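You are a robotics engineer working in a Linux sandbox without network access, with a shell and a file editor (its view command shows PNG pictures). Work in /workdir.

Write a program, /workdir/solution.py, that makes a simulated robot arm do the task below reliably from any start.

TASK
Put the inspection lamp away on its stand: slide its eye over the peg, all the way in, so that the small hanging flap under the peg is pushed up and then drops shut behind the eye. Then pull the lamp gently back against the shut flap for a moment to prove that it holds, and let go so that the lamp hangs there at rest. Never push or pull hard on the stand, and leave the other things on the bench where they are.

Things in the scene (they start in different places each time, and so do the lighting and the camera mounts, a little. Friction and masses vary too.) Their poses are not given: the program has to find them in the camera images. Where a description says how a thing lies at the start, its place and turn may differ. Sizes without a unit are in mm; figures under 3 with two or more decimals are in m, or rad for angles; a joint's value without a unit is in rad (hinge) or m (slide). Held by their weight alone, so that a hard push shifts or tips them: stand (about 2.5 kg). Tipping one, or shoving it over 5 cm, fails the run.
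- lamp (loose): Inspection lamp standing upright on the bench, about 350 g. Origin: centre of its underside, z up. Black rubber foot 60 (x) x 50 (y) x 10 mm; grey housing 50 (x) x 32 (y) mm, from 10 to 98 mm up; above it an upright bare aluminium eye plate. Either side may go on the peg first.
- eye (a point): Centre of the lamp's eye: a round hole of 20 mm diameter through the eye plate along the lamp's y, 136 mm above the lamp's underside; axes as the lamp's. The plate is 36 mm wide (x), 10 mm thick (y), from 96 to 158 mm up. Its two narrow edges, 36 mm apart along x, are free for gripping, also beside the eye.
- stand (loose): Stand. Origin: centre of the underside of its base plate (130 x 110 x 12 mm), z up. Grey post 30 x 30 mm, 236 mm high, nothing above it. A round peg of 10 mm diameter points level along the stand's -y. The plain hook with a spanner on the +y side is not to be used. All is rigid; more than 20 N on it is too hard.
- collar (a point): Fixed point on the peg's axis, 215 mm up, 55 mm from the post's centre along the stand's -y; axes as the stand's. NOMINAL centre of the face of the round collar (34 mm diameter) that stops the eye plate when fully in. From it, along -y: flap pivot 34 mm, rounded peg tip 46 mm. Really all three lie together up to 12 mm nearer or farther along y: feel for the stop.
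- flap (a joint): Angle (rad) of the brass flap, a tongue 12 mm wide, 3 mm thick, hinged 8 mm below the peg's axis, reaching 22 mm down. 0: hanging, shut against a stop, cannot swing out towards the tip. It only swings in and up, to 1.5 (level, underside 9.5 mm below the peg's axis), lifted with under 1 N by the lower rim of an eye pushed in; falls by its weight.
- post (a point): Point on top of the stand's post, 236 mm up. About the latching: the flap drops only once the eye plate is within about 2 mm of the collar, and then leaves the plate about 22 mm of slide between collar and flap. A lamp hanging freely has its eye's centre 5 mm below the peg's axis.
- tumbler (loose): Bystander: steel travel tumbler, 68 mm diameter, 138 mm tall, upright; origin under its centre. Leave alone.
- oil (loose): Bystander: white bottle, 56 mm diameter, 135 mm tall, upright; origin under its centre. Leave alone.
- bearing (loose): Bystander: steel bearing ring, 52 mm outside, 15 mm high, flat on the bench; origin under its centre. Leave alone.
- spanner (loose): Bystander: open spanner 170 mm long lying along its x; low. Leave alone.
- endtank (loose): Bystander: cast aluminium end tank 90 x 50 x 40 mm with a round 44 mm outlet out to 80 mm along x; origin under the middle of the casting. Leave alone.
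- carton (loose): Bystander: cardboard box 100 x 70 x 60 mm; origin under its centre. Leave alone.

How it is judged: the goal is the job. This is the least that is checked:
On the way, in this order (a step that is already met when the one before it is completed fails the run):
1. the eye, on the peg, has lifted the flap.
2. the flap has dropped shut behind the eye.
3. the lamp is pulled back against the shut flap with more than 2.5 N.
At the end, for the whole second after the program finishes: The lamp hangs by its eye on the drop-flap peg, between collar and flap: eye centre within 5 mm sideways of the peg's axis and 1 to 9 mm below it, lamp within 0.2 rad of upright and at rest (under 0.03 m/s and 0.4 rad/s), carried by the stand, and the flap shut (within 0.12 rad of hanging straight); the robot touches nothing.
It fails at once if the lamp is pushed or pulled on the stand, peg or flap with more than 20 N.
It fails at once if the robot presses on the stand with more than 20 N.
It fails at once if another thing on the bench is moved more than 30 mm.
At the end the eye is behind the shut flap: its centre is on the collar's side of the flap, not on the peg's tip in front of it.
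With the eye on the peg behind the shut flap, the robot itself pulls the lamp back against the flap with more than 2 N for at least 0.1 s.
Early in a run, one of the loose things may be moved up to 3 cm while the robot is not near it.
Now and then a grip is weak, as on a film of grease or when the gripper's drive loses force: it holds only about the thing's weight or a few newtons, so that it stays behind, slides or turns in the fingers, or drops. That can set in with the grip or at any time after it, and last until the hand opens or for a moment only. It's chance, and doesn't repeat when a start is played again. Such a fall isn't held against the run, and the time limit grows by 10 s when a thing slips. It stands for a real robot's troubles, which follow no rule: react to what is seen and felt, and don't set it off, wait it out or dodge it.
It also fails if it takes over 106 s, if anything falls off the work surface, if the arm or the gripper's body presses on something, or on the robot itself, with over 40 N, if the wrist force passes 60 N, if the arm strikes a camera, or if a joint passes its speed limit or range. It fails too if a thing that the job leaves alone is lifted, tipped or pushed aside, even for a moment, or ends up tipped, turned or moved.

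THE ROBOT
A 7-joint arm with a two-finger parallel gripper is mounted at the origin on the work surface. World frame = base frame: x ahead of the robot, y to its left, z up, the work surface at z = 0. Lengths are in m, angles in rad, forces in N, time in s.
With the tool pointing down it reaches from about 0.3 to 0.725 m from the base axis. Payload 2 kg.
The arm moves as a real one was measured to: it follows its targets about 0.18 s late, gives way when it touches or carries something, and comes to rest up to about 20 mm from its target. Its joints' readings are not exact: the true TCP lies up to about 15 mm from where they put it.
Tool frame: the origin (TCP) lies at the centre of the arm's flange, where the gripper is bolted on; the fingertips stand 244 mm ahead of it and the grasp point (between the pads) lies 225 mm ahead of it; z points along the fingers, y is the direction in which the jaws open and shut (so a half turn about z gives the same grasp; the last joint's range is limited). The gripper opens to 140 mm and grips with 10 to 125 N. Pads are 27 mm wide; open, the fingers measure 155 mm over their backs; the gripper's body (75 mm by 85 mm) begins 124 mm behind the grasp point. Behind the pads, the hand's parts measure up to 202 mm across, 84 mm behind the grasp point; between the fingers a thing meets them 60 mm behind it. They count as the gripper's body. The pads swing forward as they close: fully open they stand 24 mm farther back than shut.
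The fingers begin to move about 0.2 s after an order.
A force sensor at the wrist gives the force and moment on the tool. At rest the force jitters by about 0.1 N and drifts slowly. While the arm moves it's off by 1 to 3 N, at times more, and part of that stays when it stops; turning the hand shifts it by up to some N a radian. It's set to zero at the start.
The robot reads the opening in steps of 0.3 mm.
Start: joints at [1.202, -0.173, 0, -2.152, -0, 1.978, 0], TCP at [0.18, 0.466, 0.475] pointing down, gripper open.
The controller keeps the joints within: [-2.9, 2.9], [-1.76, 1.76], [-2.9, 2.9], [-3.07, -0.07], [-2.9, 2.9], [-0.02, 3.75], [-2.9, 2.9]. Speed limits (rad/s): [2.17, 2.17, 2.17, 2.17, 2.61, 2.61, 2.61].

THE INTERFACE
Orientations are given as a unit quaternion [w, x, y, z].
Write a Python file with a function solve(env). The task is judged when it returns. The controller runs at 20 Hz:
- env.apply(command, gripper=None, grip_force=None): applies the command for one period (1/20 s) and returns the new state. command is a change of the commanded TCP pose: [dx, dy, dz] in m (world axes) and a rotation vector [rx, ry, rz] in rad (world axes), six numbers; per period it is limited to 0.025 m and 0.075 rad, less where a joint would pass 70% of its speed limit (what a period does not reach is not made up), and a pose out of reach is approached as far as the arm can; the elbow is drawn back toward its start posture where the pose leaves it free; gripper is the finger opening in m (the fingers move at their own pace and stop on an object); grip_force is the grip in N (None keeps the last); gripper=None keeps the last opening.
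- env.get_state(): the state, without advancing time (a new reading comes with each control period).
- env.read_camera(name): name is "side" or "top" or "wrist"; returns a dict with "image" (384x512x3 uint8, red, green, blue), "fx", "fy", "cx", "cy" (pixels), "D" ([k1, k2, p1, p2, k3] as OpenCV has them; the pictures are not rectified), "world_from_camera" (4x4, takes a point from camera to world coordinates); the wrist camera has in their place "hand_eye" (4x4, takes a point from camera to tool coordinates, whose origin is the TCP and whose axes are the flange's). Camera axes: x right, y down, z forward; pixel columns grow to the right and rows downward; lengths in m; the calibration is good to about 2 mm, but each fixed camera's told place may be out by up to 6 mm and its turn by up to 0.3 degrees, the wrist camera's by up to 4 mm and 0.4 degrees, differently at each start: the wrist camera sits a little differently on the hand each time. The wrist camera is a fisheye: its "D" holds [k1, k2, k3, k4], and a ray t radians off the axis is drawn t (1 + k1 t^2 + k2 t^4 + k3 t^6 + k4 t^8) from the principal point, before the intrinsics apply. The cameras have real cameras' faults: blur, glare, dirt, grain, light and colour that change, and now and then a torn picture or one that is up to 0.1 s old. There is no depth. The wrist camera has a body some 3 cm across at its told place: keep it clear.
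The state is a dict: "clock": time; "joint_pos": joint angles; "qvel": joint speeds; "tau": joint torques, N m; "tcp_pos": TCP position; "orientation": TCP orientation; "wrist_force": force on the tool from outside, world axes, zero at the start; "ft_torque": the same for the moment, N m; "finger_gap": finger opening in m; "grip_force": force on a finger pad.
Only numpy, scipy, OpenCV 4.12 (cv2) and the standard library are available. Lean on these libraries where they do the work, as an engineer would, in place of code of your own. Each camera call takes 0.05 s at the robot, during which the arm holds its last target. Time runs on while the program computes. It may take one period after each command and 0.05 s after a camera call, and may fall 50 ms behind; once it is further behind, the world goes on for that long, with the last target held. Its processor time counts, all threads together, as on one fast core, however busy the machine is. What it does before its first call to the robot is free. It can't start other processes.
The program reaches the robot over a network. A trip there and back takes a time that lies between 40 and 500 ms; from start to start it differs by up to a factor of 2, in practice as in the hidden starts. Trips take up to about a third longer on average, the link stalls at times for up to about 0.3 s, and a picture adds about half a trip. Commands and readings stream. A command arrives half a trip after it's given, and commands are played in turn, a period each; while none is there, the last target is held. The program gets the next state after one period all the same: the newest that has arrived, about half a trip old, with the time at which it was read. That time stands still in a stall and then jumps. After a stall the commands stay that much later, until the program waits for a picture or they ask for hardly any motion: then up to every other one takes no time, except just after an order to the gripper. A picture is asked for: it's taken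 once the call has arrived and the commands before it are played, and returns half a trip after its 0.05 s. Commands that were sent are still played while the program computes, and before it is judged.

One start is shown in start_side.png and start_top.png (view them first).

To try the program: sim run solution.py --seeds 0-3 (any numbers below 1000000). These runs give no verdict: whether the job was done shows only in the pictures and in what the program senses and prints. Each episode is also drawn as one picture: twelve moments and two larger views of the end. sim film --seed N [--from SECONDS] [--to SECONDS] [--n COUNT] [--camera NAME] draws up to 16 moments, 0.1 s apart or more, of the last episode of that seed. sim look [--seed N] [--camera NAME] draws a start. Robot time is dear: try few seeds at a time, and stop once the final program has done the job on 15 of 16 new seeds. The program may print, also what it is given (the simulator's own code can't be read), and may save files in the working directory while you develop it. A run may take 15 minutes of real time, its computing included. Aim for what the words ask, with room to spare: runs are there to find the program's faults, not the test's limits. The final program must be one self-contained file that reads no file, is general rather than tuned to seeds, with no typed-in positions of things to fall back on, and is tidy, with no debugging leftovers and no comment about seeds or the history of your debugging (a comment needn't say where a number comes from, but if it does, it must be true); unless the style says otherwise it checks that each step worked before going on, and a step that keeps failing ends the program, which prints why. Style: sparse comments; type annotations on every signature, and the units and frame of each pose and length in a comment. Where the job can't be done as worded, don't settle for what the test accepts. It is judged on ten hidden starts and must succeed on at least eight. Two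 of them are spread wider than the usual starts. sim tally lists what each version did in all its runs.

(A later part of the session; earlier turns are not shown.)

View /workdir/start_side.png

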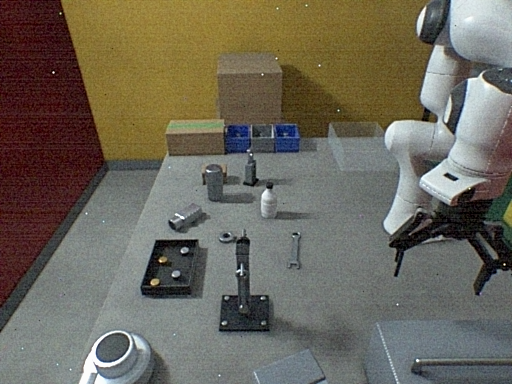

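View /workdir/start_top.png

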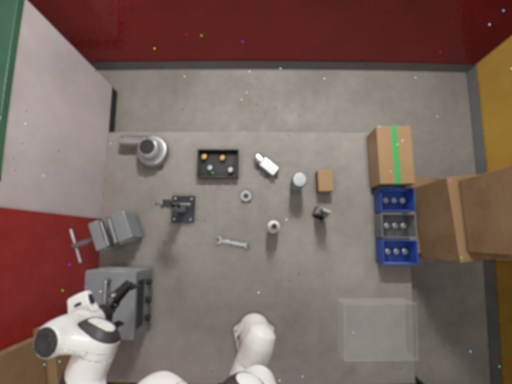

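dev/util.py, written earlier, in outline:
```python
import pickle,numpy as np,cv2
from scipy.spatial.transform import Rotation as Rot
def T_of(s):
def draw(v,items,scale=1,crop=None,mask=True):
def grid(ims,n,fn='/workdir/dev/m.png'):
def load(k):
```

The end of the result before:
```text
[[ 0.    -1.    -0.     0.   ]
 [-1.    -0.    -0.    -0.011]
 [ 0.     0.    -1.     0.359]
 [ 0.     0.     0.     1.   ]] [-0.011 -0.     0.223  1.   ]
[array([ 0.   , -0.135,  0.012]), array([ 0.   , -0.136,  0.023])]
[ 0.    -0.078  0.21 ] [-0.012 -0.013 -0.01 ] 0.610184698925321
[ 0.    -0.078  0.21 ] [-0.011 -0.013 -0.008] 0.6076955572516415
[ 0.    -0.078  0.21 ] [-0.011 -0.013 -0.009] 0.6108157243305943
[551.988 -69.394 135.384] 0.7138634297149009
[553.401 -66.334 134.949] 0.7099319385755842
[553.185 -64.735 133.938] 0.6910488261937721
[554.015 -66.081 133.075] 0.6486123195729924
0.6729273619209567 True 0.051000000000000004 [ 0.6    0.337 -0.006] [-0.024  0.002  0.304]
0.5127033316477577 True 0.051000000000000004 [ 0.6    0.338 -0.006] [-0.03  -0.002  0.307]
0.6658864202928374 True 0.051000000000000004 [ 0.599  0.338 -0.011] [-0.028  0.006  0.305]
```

```bash
cd /workdir; time sim run dev/run.py --seeds 0-2
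```

```text
seed 0: ran (50.22 s, 3.6 s of it while the program computed)
  peaks (forces smoothed over 0.04 s; joint_speed as a share of its limit): {'wrist_N': 7.16, 'joint_speed': 0.47}
  printed:
      0.0 survey 
      4.3 find_lamp  stand [528. 179.   8.] -0.34 collar 0.062 bench 0.0
      11.3 grasp 
      18.0 bring tool eye [ -9.9   2.3 220. ]
      23.6 thread eye [  0.9 -89.1  61.1] F [-0.4  0.3 -3.4] stand [520. 187.   1.] -0.35 collar 0.063 bench 4.5
      31.2 latch eye [ -0.8 -40.1  -4.2] F [-0.2 -0.1  1.9]
      31.2 press eye [ -0.8 -40.1  -4.2] F [-0.2 -0.1  1.9]
      35.1 press eye [ 0.6 -4.6 -3.5] F [ 0.7 -4.2  1.8]
    [ 38.8 s] the flap holds 5.1 N, 23.3 mm from the collar
      38.8 hang eye [  1.8 -27.9  -2.6] F [ 0.   5.1 -1. ]
      44.5 check 
    [ 48.4 s] the lamp hangs latched on the peg
    log 2
seed 1: ran (54.64 s, 4.03 s of it while the program computed)
  peaks (forces smoothed over 0.04 s; joint_speed as a share of its limit): {'wrist_N': 6.37, 'joint_speed': 0.51}
  printed:
      0.0 survey 
      4.5 find_lamp  stand [602. 338.  -5.] 0.31 collar 0.051 bench 0.0
      11.5 grasp 
      19.9 bring tool eye [-13.2  -0.2 223.7]
      26.4 thread eye [  2.5 -87.3  63.4] F [-0.8  0.4 -3.7] stand [598. 337.  -4.] 0.31 collar 0.050 bench -2.7
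      34.2 latch eye [ -1.  -42.5  -6. ] F [-0.5  0.1  1.5]
      34.2 press eye [ -1.  -42.5  -6. ] F [-0.5  0.1  1.5]
      39.2 press eye [ 1.2 -5.9 -5. ] F [ 0.7 -3.4  1.6]
    [ 43.6 s] the flap holds 4.1 N, 22.9 mm from the collar
      43.6 hang eye [  1.5 -28.8  -4.7] F [ 1.   4.1 -1.2]
      48.7 check 
    [ 52.9 s] the lamp hangs latched on the peg
    log 3
seed 2: ran (81.11 s, 5.46 s of it while the program computed)
  peaks (forces smoothed over 0.04 s; joint_speed as a share of its limit): {'wrist_N': 6.39, 'joint_speed': 0.47}
  printed:
      0.0 survey 
      4.3 find_lamp  stand [561. 293.  -4.] -0.30 collar 0.058 bench 0.0
      11.9 grasp 
    [ 21.1 s] grasp: the hand does not come to the plate
      21.1 recover 
      24.9 grasp 
    [ 31.5 s] grasp: the lamp stayed behind
      31.5 recover eye [  36.1 -609.2  -57.3] F [-0.3 -0.3 -0.7]
      32.3 put_back eye [  38.9 -610.2  -51.4] F [-0.6  0.  -1.4]
      36.8 grasp 
      43.4 bring tool eye [-11.   -0.4 220.3]
      50.3 thread eye [ -4.7 -79.1  41.7] F [ 0.5 -0.4 -3.5] stand [567. 321.  -4.] -0.30 collar 0.056 bench -4.3
      60.6 latch eye [ -0.5 -40.6  -5.4] F [-0.7 -0.5  2. ]
      60.6 press eye [ -0.5 -40.6  -5.4] F [-0.7 -0.5  2. ]
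      64.3 press eye [-0.1 -5.  -4.8] F [-0.1 -3.7  1.7]
    [ 68.8 s] the flap holds 4.1 N, 23.0 mm from the collar
      68.8 hang eye [  0.8 -28.   -4.3] F [ 0.4  4.1 -1. ]
      75.6 check 
    [ 79.4 s] the lamp hangs latched on the peg
    log 4
seed 0 drawn, picture: /workdir/pics/film_6_0.png
seed 1 drawn, picture: /workdir/pics/film_6_1.png
seed 2 drawn, picture: /workdir/pics/film_6_2.png
3 run

real	5m30.231s
user	0m0.086s
sys	0m0.025s
```

```bash
cd /workdir/dev; cat > show.py <<'E'
import sys
from sol import *
from util import *
np.set_printoptions(suppress=True,precision=3,linewidth=200)
k=int(sys.argv[1]);t0=float(sys.argv[2]);t1=float(sys.argv[3])
ev,V=load(k);last={};collar=.055
for e in ev:
    if e[0]=='j': collar=e[3]['collar']
    if e[0]=='f' and t0<=V[e[1]].t<=t1:
        kind='lamp' if e[2]==3 else 'pads' if e[6][1]==0 else 'stand'
        if (e[1],kind) not in last or kind=='stand' or e[4]>last[e[1],kind][1]: last[e[1],kind]=(e[3],e[4],collar)
ims={}
for (i,kind),(T,s,c) in last.items():
    v=V[i]
    if kind=='pads': print('pads',carry(T,Z*.22)*1e3-Z*220,round(s,2));continue
    p=carry(T,EYE if kind=='lamp' else np.array([0,-.09,.215]))
    print(i,f'{v.t:.1f}',kind,np.round(p*1e3,1),turn_between(np.eye(4),T),f'{s:.2f} tool',np.round(carry(inverse(v.world_from_tool),p)*1e3,1),f'faint {v.faint:.3f}')
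    ims.setdefault(i,[]).append((lamp_model(.004) if kind=='lamp' else stand_model(.005,c),T))
out=[]
for i,it in ims.items():
    c=np.mean([project(carry(inverse(V[i].world_from_camera)@T,Z*.12)) for m,T in it],0);r=93 if len(it)==1 and len(it[0][0].solids)==3 else 186
    a=draw(V[i],it,372/(2*r),(*c,r),False);cv2.putText(a,f'{i} {V[i].t:.1f}',(4,16),0,.6,(255,0,0),2);out.append(a)
grid(out[:20],4);track(ev,int(sys.argv[4]) if len(sys.argv)>4 else 12,t0,t1)
E
python3 show.py 4 0 60
```

View /workdir/dev/m.png

View /workdir/dev/m2.png

```text
pads [ 2.375  0.088 -1.508] 0.72
0 4.3 stand [533.8 209.9 211.8] [-0.012 -0.005 -0.304] 0.69 tool [-87.1  19.8 354.3] faint 0.030
1 8.8 lamp [ 391.8 -355.   136.2] [-0.013  0.014  0.903] 0.68 tool [-180.9  223.1  439.3] faint 0.030
2 11.9 lamp [ 389.9 -353.2  130.6] [-0.008  0.017  0.878] 0.69 tool [ 15.6  -3.6 385.6] faint 0.030
3 14.1 lamp [ 392.3 -350.9  130. ] [-0.004  0.015  0.875] 0.67 tool [-11.4  -6.5 277.3] faint 0.030
4 16.2 lamp [ 392.8 -349.8  132.1] [-0.003  0.01   0.882] 0.67 tool [-11.2   1.4 216.6] faint 0.030
5 17.8 lamp [ 392.6 -349.9  132. ] [-0.004  0.01   0.878] 0.68 tool [-13.6  -4.3 223.5] faint 0.030
6 19.3 lamp [ 392.7 -350.1  131.5] [-0.002  0.01   0.882] 0.64 tool [-12.7   3.9 223.8] faint 0.030
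7 20.7 lamp [ 392.9 -349.8  131.3] [-0.003  0.011  0.881] 0.69 tool [-11.1  -3.4 222.7] faint 0.030
8 24.9 lamp [ 390.1 -352.5  131. ] [-0.008  0.015  0.877] 0.68 tool [ 20.8   9.3 383.6] faint 0.030
9 27.0 lamp [ 392.2 -350.8  130. ] [-0.004  0.015  0.877] 0.66 tool [ -9.6  -2.1 280.5] faint 0.030
10 29.2 lamp [ 392.8 -349.9  131.9] [-0.004  0.011  0.88 ] 0.69 tool [ -9.8   2.3 219.1] faint 0.030
12 36.8 lamp [ 392.7 -350.9  128.9] [-0.004  0.013  0.864] 0.70 tool [ 19.7  -1.  387.7] faint 0.030
13 39.0 lamp [ 394.6 -348.9  129.8] [-0.004  0.017  0.866] 0.67 tool [-11.1  -4.2 279.1] faint 0.030
14 41.2 lamp [ 394.9 -348.   131.7] [-0.003  0.012  0.865] 0.68 tool [-11.   -0.8 220.3] faint 0.030
15 43.4 lamp [ 396.9 -350.4  156.7] [-0.014  0.007  0.863] 0.65 tool [-11.   -0.4 220.6] faint 0.030
16 48.0 lamp [500.6 122.8 301.3] [ 0.168 -0.029 -0.303] 0.64 tool [-11.   -0.6 220.3] faint 0.030
16 48.0 stand [539.2 235.8 211.1] [-0.002 -0.006 -0.299] 0.52 tool [-112.4   -3.8  330.3] faint 0.030
17 52.0 lamp [529.5 212.4 208.5] [-0.011  0.003 -0.295] 0.61 tool [-10.9  -0.5 220. ] faint 0.030
17 52.0 stand [540.9 236.5 211.1] [-0.011 -0.012 -0.295] 0.61 tool [-37.2  -4.5 217.3] faint 0.030
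18 53.5 lamp [530.8 212.5 209.9] [-0.022 -0.006 -0.291] 0.62 tool [-11.   -0.5 219.9] faint 0.030
18 53.5 stand [540.8 236.5 211.1] [-0.01  -0.012 -0.296] 0.61 tool [-36.8  -3.2 218.3] faint 0.030
19 55.0 lamp [533.1 206.5 209.4] [-0.024 -0.006 -0.298] 0.63 tool [-11.1  -0.5 219.4] faint 0.030
19 55.0 stand [540.5 236.7 211.1] [-0.01  -0.011 -0.296] 0.66 tool [-42.2   1.3 217.3] faint 0.030
20 56.5 lamp [531.6 213.9 209.3] [-0.021 -0.01  -0.291] 0.61 tool [-10.9  -0.5 220. ] faint 0.030
20 56.5 stand [540.9 236.3 211.1] [-0.01  -0.012 -0.297] 0.63 tool [-35.   -3.1 217.9] faint 0.030
```

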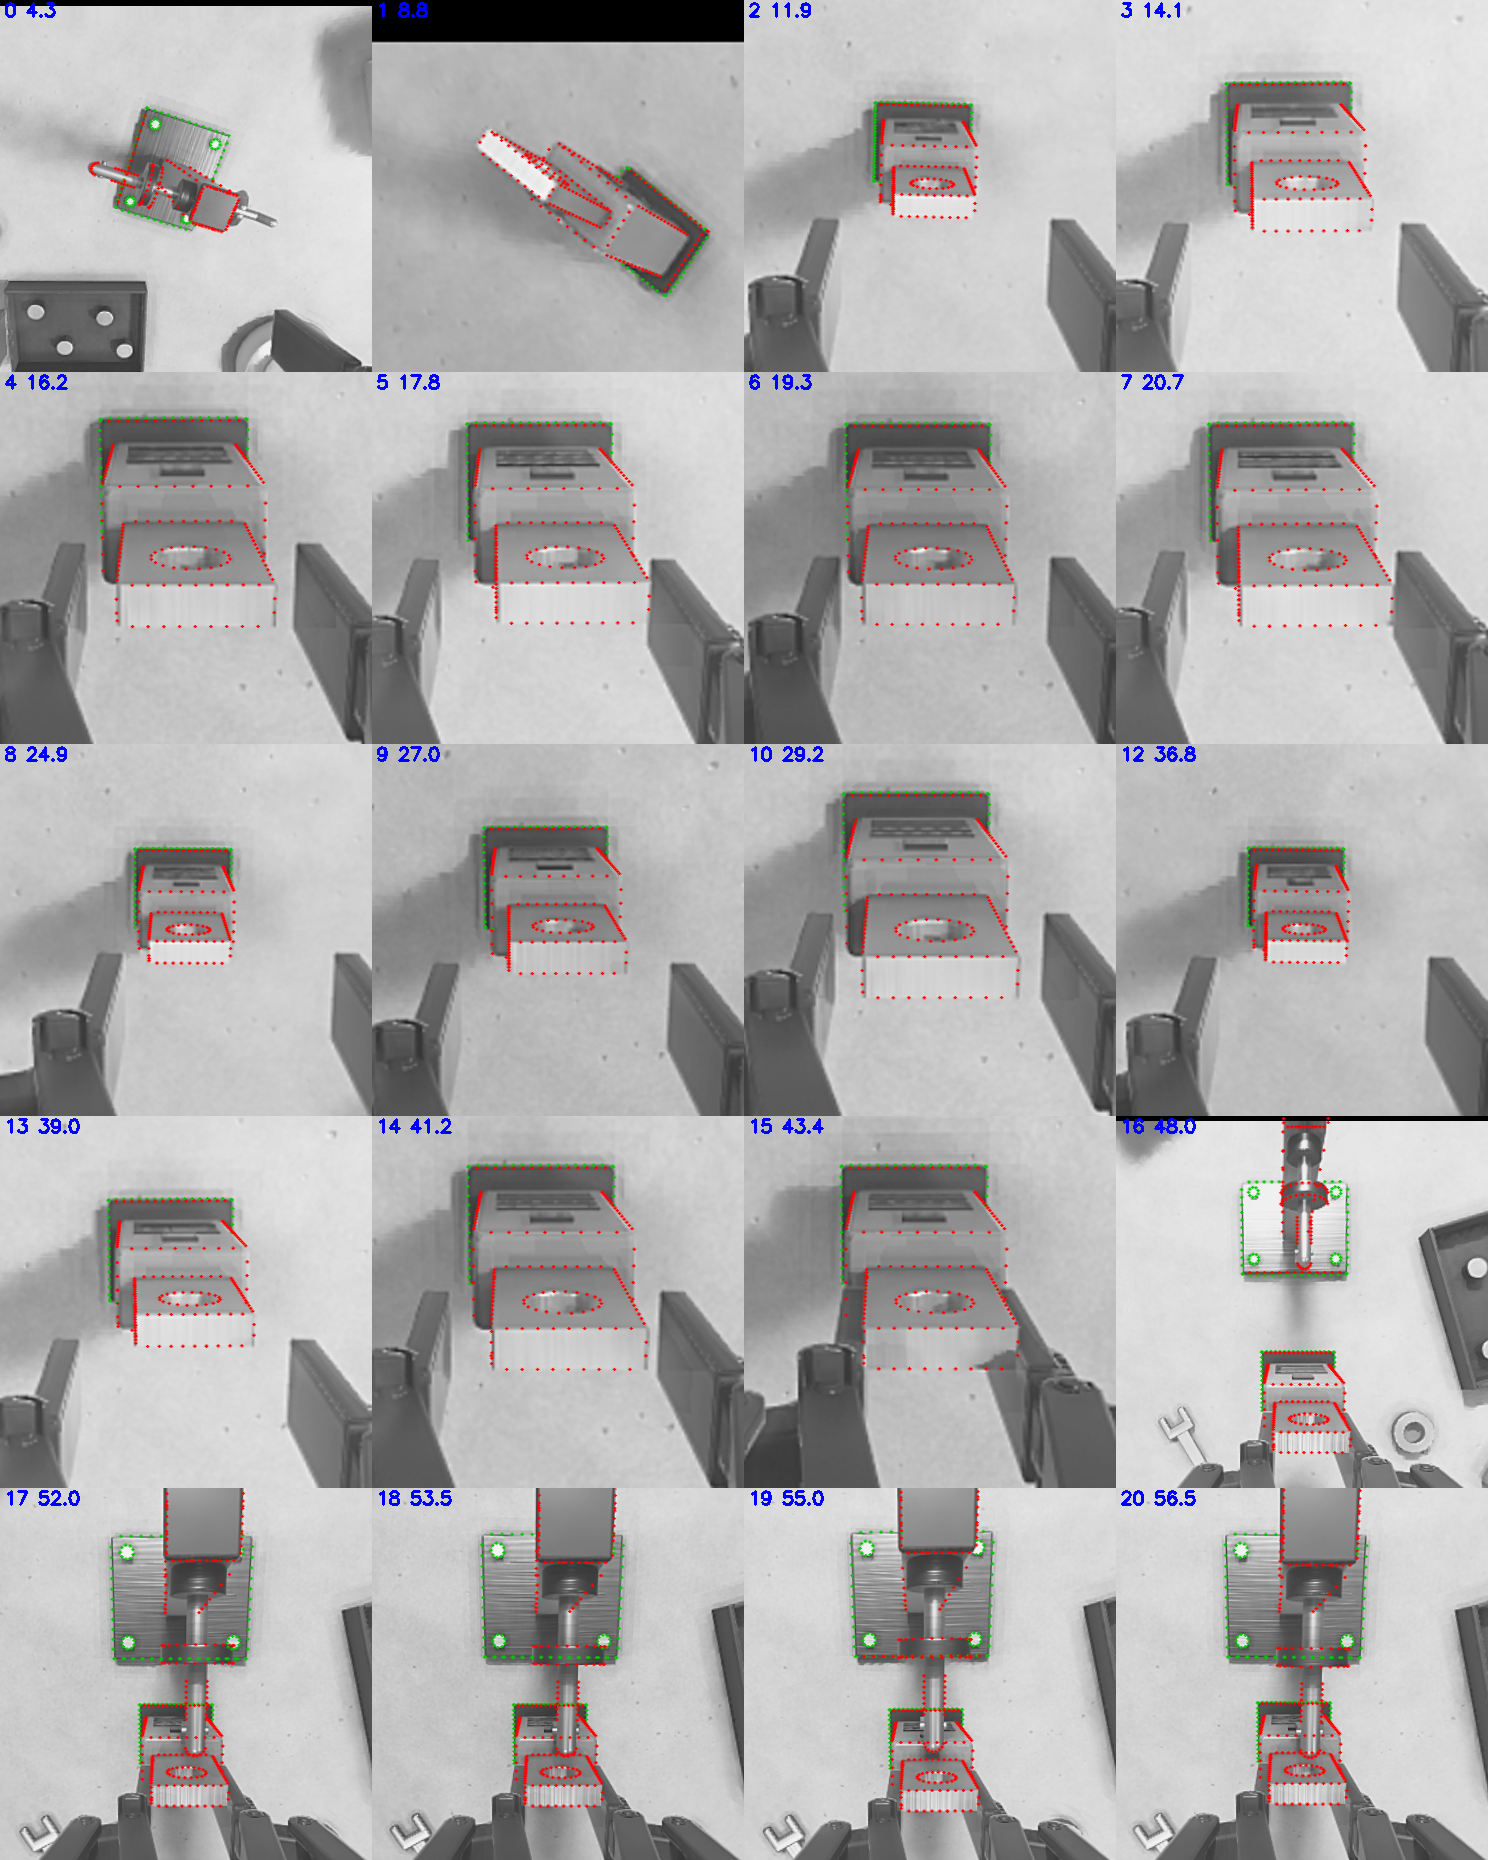

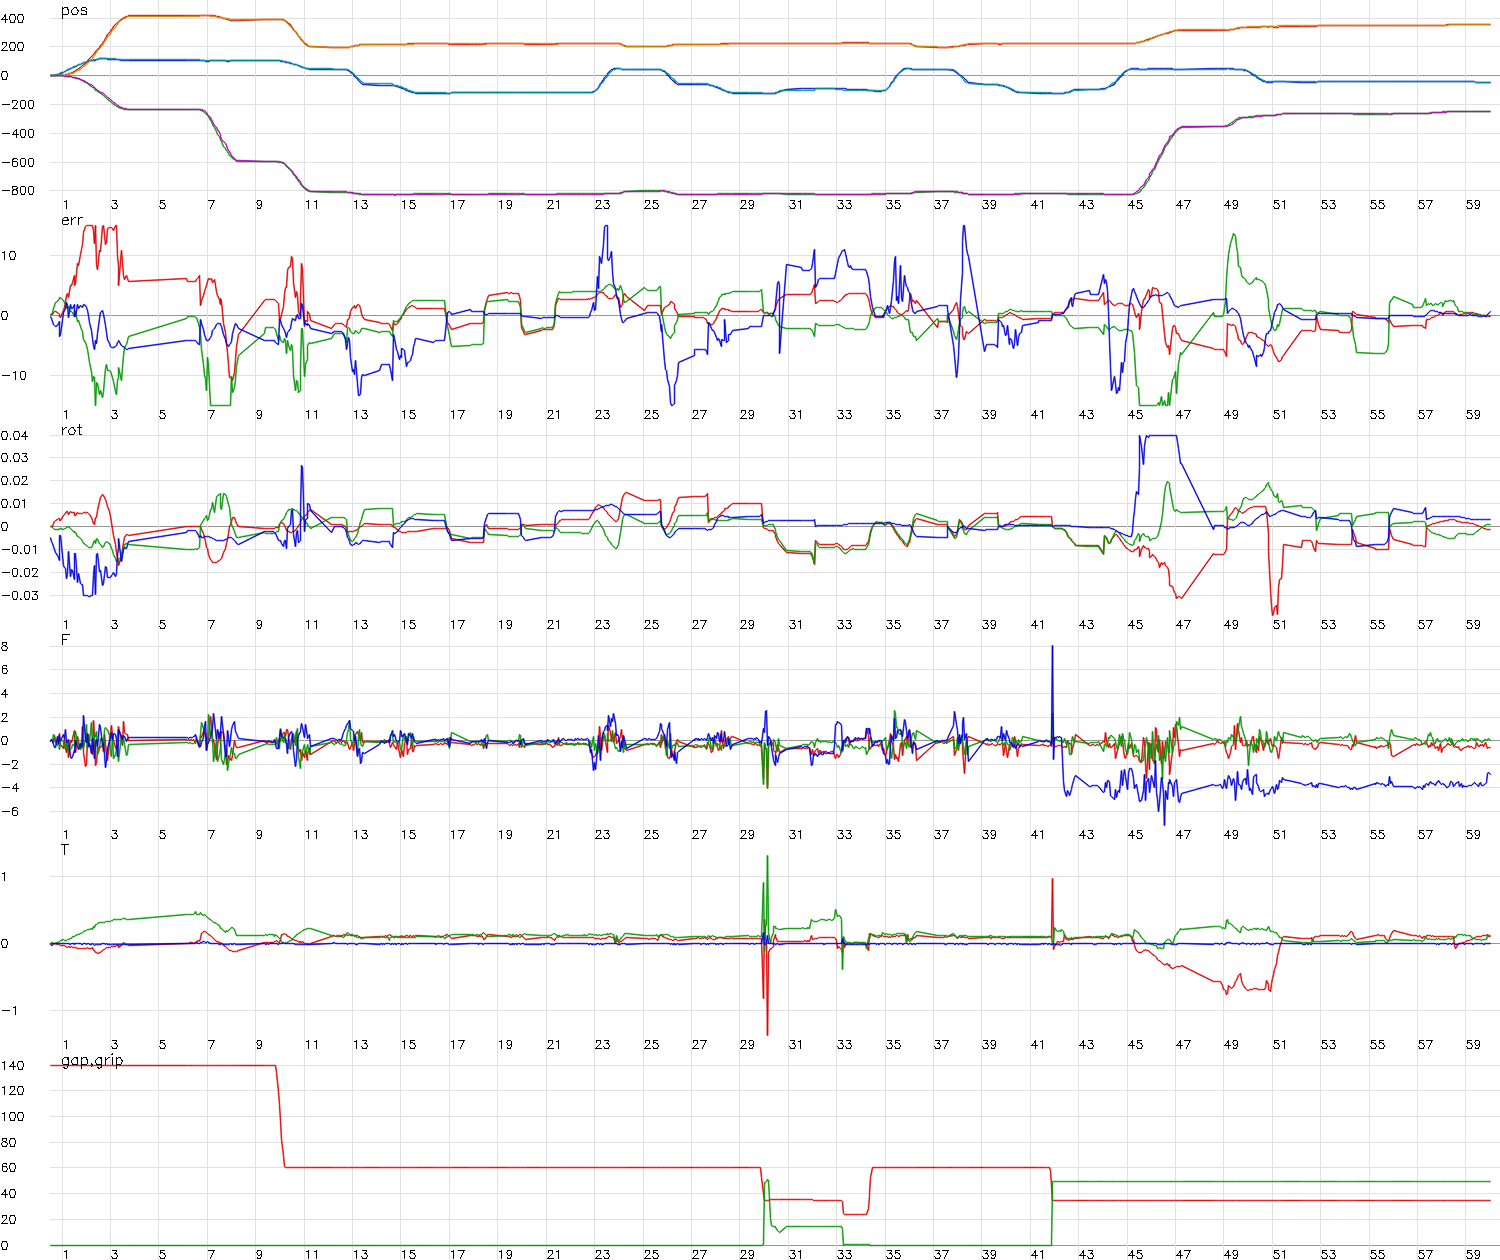

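```bash
cd /workdir/dev; cat > t8.py <<'E'
import sys
from sol import *
from util import *
np.set_printoptions(suppress=True,precision=2,linewidth=200)
rows=[]
for k in map(int,sys.argv[1:]):
    ev=pickle.load(open(f'logs/{k}.pkl','rb'));s0=ev[0][1];cmd=T_of(s0);ref=cmd;slack=np.zeros(7);stage='';prev=cmd;fresh=True;peak=0
    for e in ev:
        if e[0]=='j': stage=e[1]
        if e[0]=='a':
            cmd=displaced(cmd,e[1]);J=jacobian(e[3]['joint_pos']);d=difference(ref,e[4]);peak=max(peak,np.linalg.norm(d[:3])*20)
            slack=np.clip(slack+np.linalg.pinv(J)@d/6e-4,-1,1);ref=e[4]
        if e[0]=='c':
            s=e[2];T=T_of(s);J=jacobian(s['joint_pos'])
            if stage in('grasp','thread','bring','find_lamp') and peak>0:
                rows.append((k,J,slack.copy(),difference(T,cmd),3.4*(s['wrist_force'][2]<-2),peak,difference(T@GRASP_POINT,ref@GRASP_POINT),difference(prev,ref),s['clock'],s['joint_pos']))
            ref=prev=T;peak=0
def A(J): return J@np.linalg.inv(J.T@TCP_STIFFNESS@J+JOINT_STIFFNESS)
def W(e,J): return np.r_[1e3*(e[:3]+np.cross(e[3:],-.225*Z)),60*e[3:]]
for lo,hi in((0,.035),(.035,.13),(.13,9),(0,.13)):
    R=[r for r in rows if lo<r[5]<=hi]
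    def res(x): return np.concatenate([W(A(r[1])@(x[:7]*r[2]+(r[4]*x[7]+x[8])*r[1][2])-r[3],r[1]) for r in R]+[(x[:7]-JOINT_FRICTION)*1.])
    r=least_squares(res,np.r_[JOINT_FRICTION,1,0]);print(lo,hi,len(R),r.x,r.fun[:-7].reshape(-1,6).std(0),'now',np.std([q[6][:3]*1e3 for q in R],0))
for r in rows:
    if r[5]<.13: print(r[0],f'{r[8]:.0f}',r[2].round(1),'move',r[7][:3]*1e3,'short',r[6][:3]*1e3,'give',W(r[3],0)[:3],r[9][[1,2]])
E
python3 t8.py 2 3 4
```

```bash
cd /workdir/dev; python3 show.py 2 23 60
```

View /workdir/dev/m2.png

```text
0 0.035 8 [0.41 1.11 0.02 0.72 0.89 0.74 0.36 1.23 0.87] [0.99 0.62 0.59 0.14 0.14 0.34] now [2.13 2.37 0.39]
0.035 0.13 13 [ 0.58  0.98 -0.27  0.58  0.79  0.45  0.47  0.84  1.27] [0.94 0.91 0.93 0.23 0.33 0.17] now [1.6  2.29 3.42]
0.13 9 14 [0.03 0.04 0.47 0.6  0.89 0.26 0.54 0.9  1.63] [1.72 1.55 0.84 0.29 0.59 0.19] now [2.09 1.98 3.24]
0 0.13 21 [ 0.52  0.95 -0.15  0.64  0.85  0.61  0.43  1.02  1.17] [1.4  0.78 0.98 0.18 0.26 0.21] now [1.94 2.36 2.71]
2 11 [ 1. -1.  1. -1. -1.  1.  1.] move [-44.32  34.23 -52.44] short [-0.94 -1.93  2.87] give [-2.95 -1.3   2.54] [-0.07 -0.13]
2 16 [ 0.9  1.   1.  -1.   1.   1.  -1. ] move [ -2.62   4.22 -53.57] short [ 0.56 -1.1   4.69] give [ 2.56  3.41 -0.17] [ 0.1  -0.06]
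2 18 [ 1.  -1.   1.   1.  -0.1 -1.  -1. ] move [ 0.  0. 22.] short [-3.27 -1.65 -2.09] give [-0.4  -0.8  13.34] [ 0.07 -0.04]
2 26 [ 1.  1.  1.  1. -1. -1.  1.] move [ 37.64 102.51 -91.64] short [ 1.05 -0.83  0.95] give [ 6.73 -0.44 11.22] [-0.17  0.13]
2 27 [ 1.   1.   1.   1.  -1.   1.  -0.5] move [1.79 2.81 1.03] short [ 2.17 -0.22  0.01] give [13.55  0.35  9.27] [-0.17  0.1 ]
3 16 [-0.   1.   0.2 -1.   1.   1.   1. ] move [ -2.21   0.69 -53.18] short [ 0.2  -0.78  5.04] give [1.74 2.37 0.12] [ 0.15 -0.06]
3 18 [-1. -1.  1.  1.  1. -1. -1.] move [-0.61 -0.04  6.27] short [-1.97  0.35 -0.53] give [-2.75  2.11  7.37] [ 0.14 -0.04]
3 20 [-0.4 -1.   0.9  1.  -0.3 -1.  -1. ] move [ 0.  0. 22.] short [-1.9  -1.21 -1.73] give [-0.8  -2.44 13.58] [ 0.11 -0.03]
3 28 [ 1. -1. -1. -1. -1.  1.  1.] move [-33.21 101.16 -82.52] short [1.03 2.09 0.68] give [ 0.93 -0.91 12.28] [0.41 0.03]
3 30 [ 1. -1.  1. -1.  1.  1. -1.] move [-1.13  2.73  1.22] short [1.17 0.21 0.57] give [-1.64  4.49 12.23] [0.41 0.03]
4 16 [ 1.  1.  1. -1.  1.  1. -1.] move [  1.43   3.58 -54.35] short [-1.05 -2.33  4.31] give [ 2.85  0.71 -0.68] [ 0.07 -0.11]
4 18 [-1. -1. -1.  1.  1. -1. -1.] move [-2.62 -2.1   6.51] short [ 1.42  4.88 -0.52] give [-0.31  3.79  7.02] [ 0.06 -0.09]
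4 19 [ 1. -1.  1.  1.  1. -1.  1.] move [ 1.97  3.28 -0.6 ] short [-3.57 -2.18 -0.26] give [-0.19  4.46  6.93] [ 0.06 -0.07]
4 21 [-1.  1. -1.  1. -1. -1. -1.] move [-2.22 -2.95 -0.83] short [2.34 2.07 0.46] give [-1.76 -3.84  1.59] [ 0.06 -0.06]
4 29 [ 1.  1.  1. -1. -1.  1.  1.] move [  1.31   2.6  -57.4 ] short [-0.63 -3.88  1.98] give [-0.   -2.73 -0.58] [ 0.07 -0.01]
4 31 [ 1.  -1.   1.   1.  -0.8 -1.   0.2] move [ 0.  0. 22.] short [-3.43  2.27 -7.43] give [-1.84  0.23  8.6 ] [ 0.03 -0.01]
4 41 [ 1.  1.  1. -1. -1.  1.  1.] move [  1.96   4.4  -56.09] short [ 0.64 -0.52  0.86] give [ 0.95 -1.65 -0.53] [0.07 0.  ]
4 43 [ 1.  -1.   1.   1.   0.5 -1.  -0.8] move [ 0.  0. 22.] short [-2.38  2.06 -3.49] give [ 1.26  1.97 13.12] [0.03 0.  ]
4 54 [ 1.  1.  1.  1. -1.  1.  1.] move [1.46 0.75 1.08] short [ 2.93 -0.   -0.24] give [12.8   3.33 10.3 ] [0.05 0.15]
4 55 [-1.  1. -1. -1.  1.  1. -1.] move [ 1.61 -1.66 -0.25] short [0.74 6.16 0.58] give [6.5  6.5  7.57] [0.06 0.11]
4 57 [ 1.  -0.9  1.  -1.   1.   1.  -1. ] move [-0.97  4.05  0.54] short [ 1.73 -1.14  0.2 ] give [ 2.41  6.01 12.6 ] [0.06 0.09]
```

```text
7 25.6 lamp [478.8  75.5 215.4] [-0.015  0.009 -0.35 ] 0.53 tool [ -9.6   2.6 220. ] faint 0.030
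7 25.6 stand [493.9 107.7 217.8] [-0.018 -0.    -0.339] 0.63 tool [-44.9  -1.  216.9] faint 0.030
8 27.3 lamp [480.7  77.5 216.1] [-0.019  0.    -0.335] 0.52 tool [ -9.6   2.6 220.3] faint 0.030
8 27.3 stand [493.8 108.2 217.8] [-0.016  0.    -0.338] 0.62 tool [-42.8  -0.1 217.8] faint 0.030
9 45.6 stand [494.6 106.3 218.3] [-0.019 -0.001 -0.342] 0.65 tool [  3.4  -0.6 286.5] faint 0.030
9 45.6 lamp [497.1 116.7 213. ] [-0.024 -0.034 -0.34 ] 0.55 tool [ -7.5   0.3 291.5] faint 0.030
10 47.1 stand [494.7 106.7 218.2] [-0.021 -0.001 -0.343] 0.67 tool [  2.9  -0.6 286.5] faint 0.030
10 47.1 lamp [497.1 116.7 213.1] [-0.024 -0.034 -0.34 ] 0.61 tool [ -7.5   0.3 291.4] faint 0.030
11 48.4 stand [494.7 106.7 218.2] [-0.021 -0.001 -0.343] 0.65 tool [  2.9  -0.6 286.5] faint 0.030
11 48.4 lamp [497.1 116.7 213. ] [-0.024 -0.034 -0.34 ] 0.55 tool [ -7.5   0.3 291.5] faint 0.030
```

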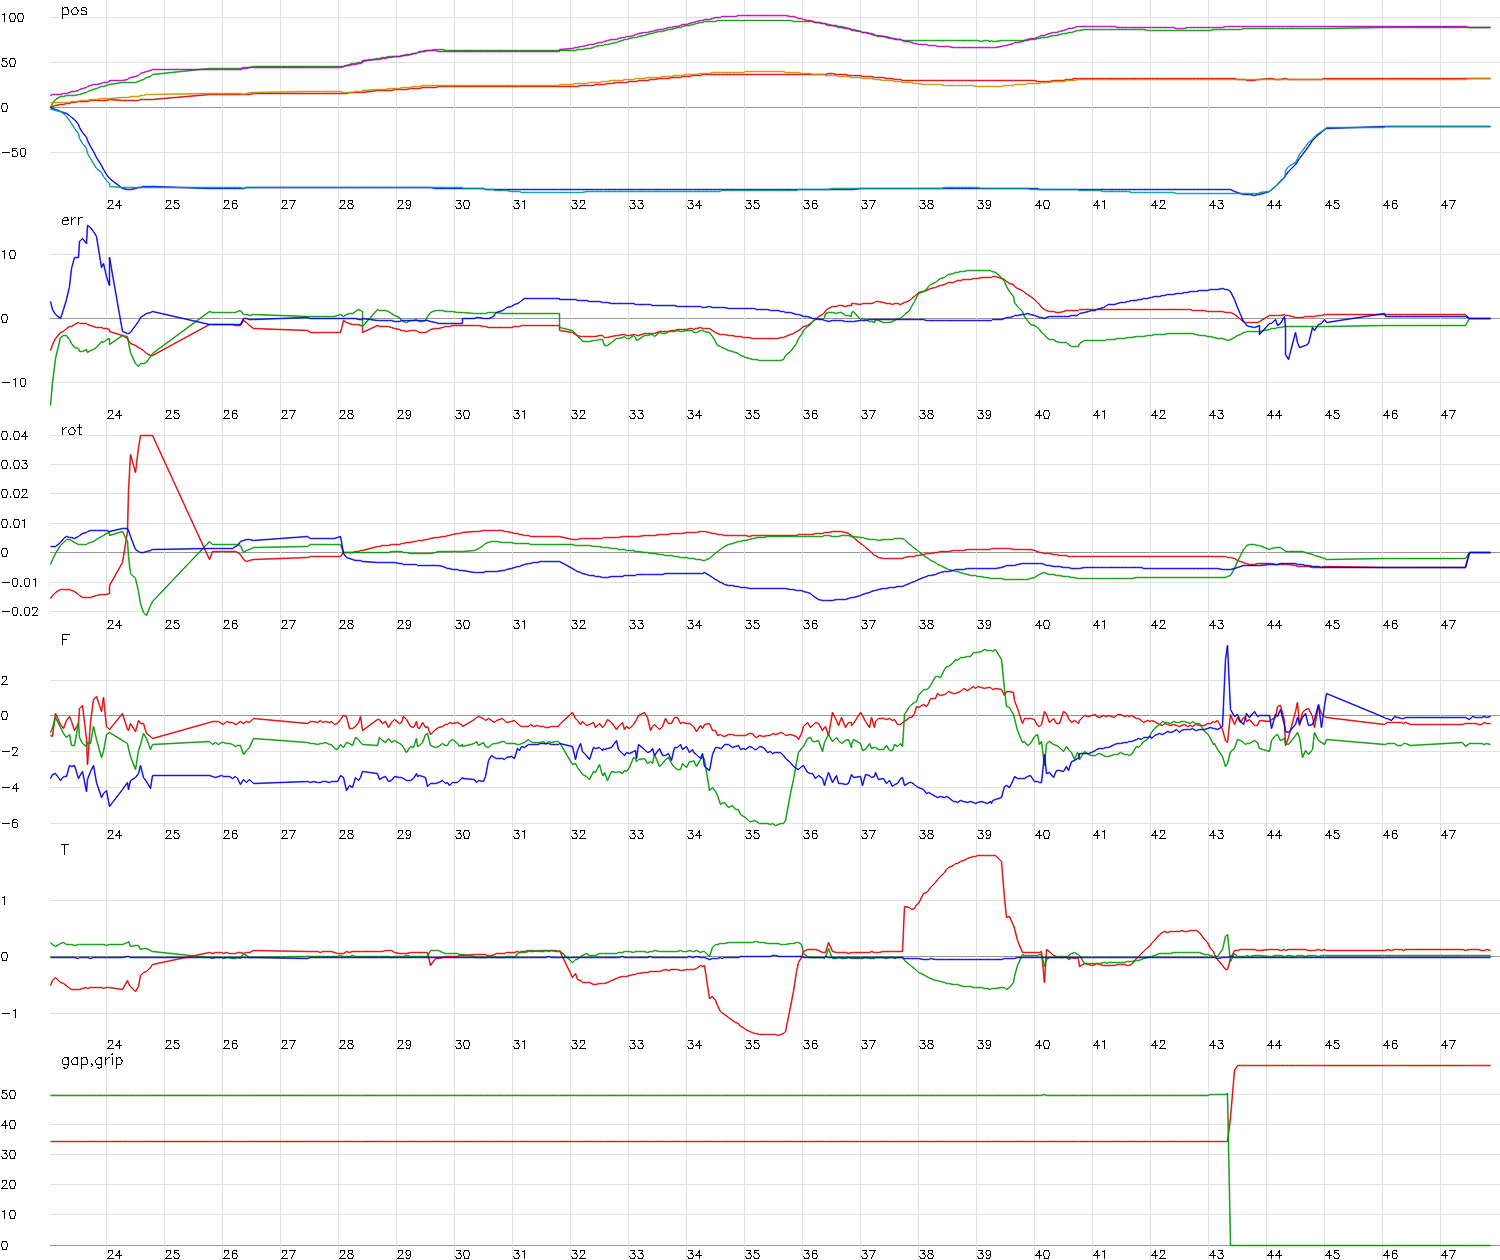

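```bash
cd /workdir/dev; python3 show.py 2 0 60
```

View /workdir/dev/m.png

View /workdir/pics/film_6_0.png

```text
pads [ 3.88  -3.474  5.16 ] 0.49
0 4.3 stand [495.8  99.1 224.6] [-0.021 -0.016 -0.339] 0.66 tool [-122.4  130.9  335.6] faint 0.030
1 8.2 lamp [ 536.2 -121.7  140.8] [-0.02   0.009  0.561] 0.75 tool [-36.8 -10.8 434.9] faint 0.030
2 11.3 lamp [ 534.4 -116.5  142.2] [-0.023  0.013  0.557] 0.61 tool [ 14.6  -0.3 378.6] faint 0.030
3 13.5 lamp [ 534.5 -112.8  142.3] [-0.022  0.013  0.561] 0.63 tool [-18.   -4.7 276.4] faint 0.030
4 15.8 lamp [ 535.3 -111.4  140.4] [-0.019  0.011  0.561] 0.65 tool [-11.   -1.3 220.1] faint 0.030
5 18.0 lamp [ 536.  -112.6  165. ] [-0.025  0.002  0.557] 0.60 tool [ -9.9   2.3 219.7] faint 0.030
6 21.5 lamp [460.2   8.9 313.6] [ 0.16  -0.048 -0.331] 0.60 tool [ -9.9   2.7 219.2] faint 0.030
6 21.5 stand [491.3 105.  217.8] [-0.015  0.009 -0.351] 0.67 tool [-93.6   4.5 330.3] faint 0.030
7 25.6 lamp [478.8  75.5 215.4] [-0.015  0.009 -0.35 ] 0.53 tool [ -9.6   2.6 220. ] faint 0.030
7 25.6 stand [493.9 107.7 217.8] [-0.018 -0.    -0.339] 0.63 tool [-44.9  -1.  216.9] faint 0.030
8 27.3 lamp [480.7  77.5 216.1] [-0.019  0.    -0.335] 0.52 tool [ -9.6   2.6 220.3] faint 0.030
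8 27.3 stand [493.8 108.2 217.8] [-0.016  0.    -0.338] 0.62 tool [-42.8  -0.1 217.8] faint 0.030
9 45.6 stand [494.6 106.3 218.3] [-0.019 -0.001 -0.342] 0.65 tool [  3.4  -0.6 286.5] faint 0.030
9 45.6 lamp [497.1 116.7 213. ] [-0.024 -0.034 -0.34 ] 0.55 tool [ -7.5   0.3 291.5] faint 0.030
10 47.1 stand [494.7 106.7 218.2] [-0.021 -0.001 -0.343] 0.67 tool [  2.9  -0.6 286.5] faint 0.030
10 47.1 lamp [497.1 116.7 213.1] [-0.024 -0.034 -0.34 ] 0.61 tool [ -7.5   0.3 291.4] faint 0.030
11 48.4 stand [494.7 106.7 218.2] [-0.021 -0.001 -0.343] 0.65 tool [  2.9  -0.6 286.5] faint 0.030
11 48.4 lamp [497.1 116.7 213. ] [-0.024 -0.034 -0.34 ] 0.55 tool [ -7.5   0.3 291.5] faint 0.030
```

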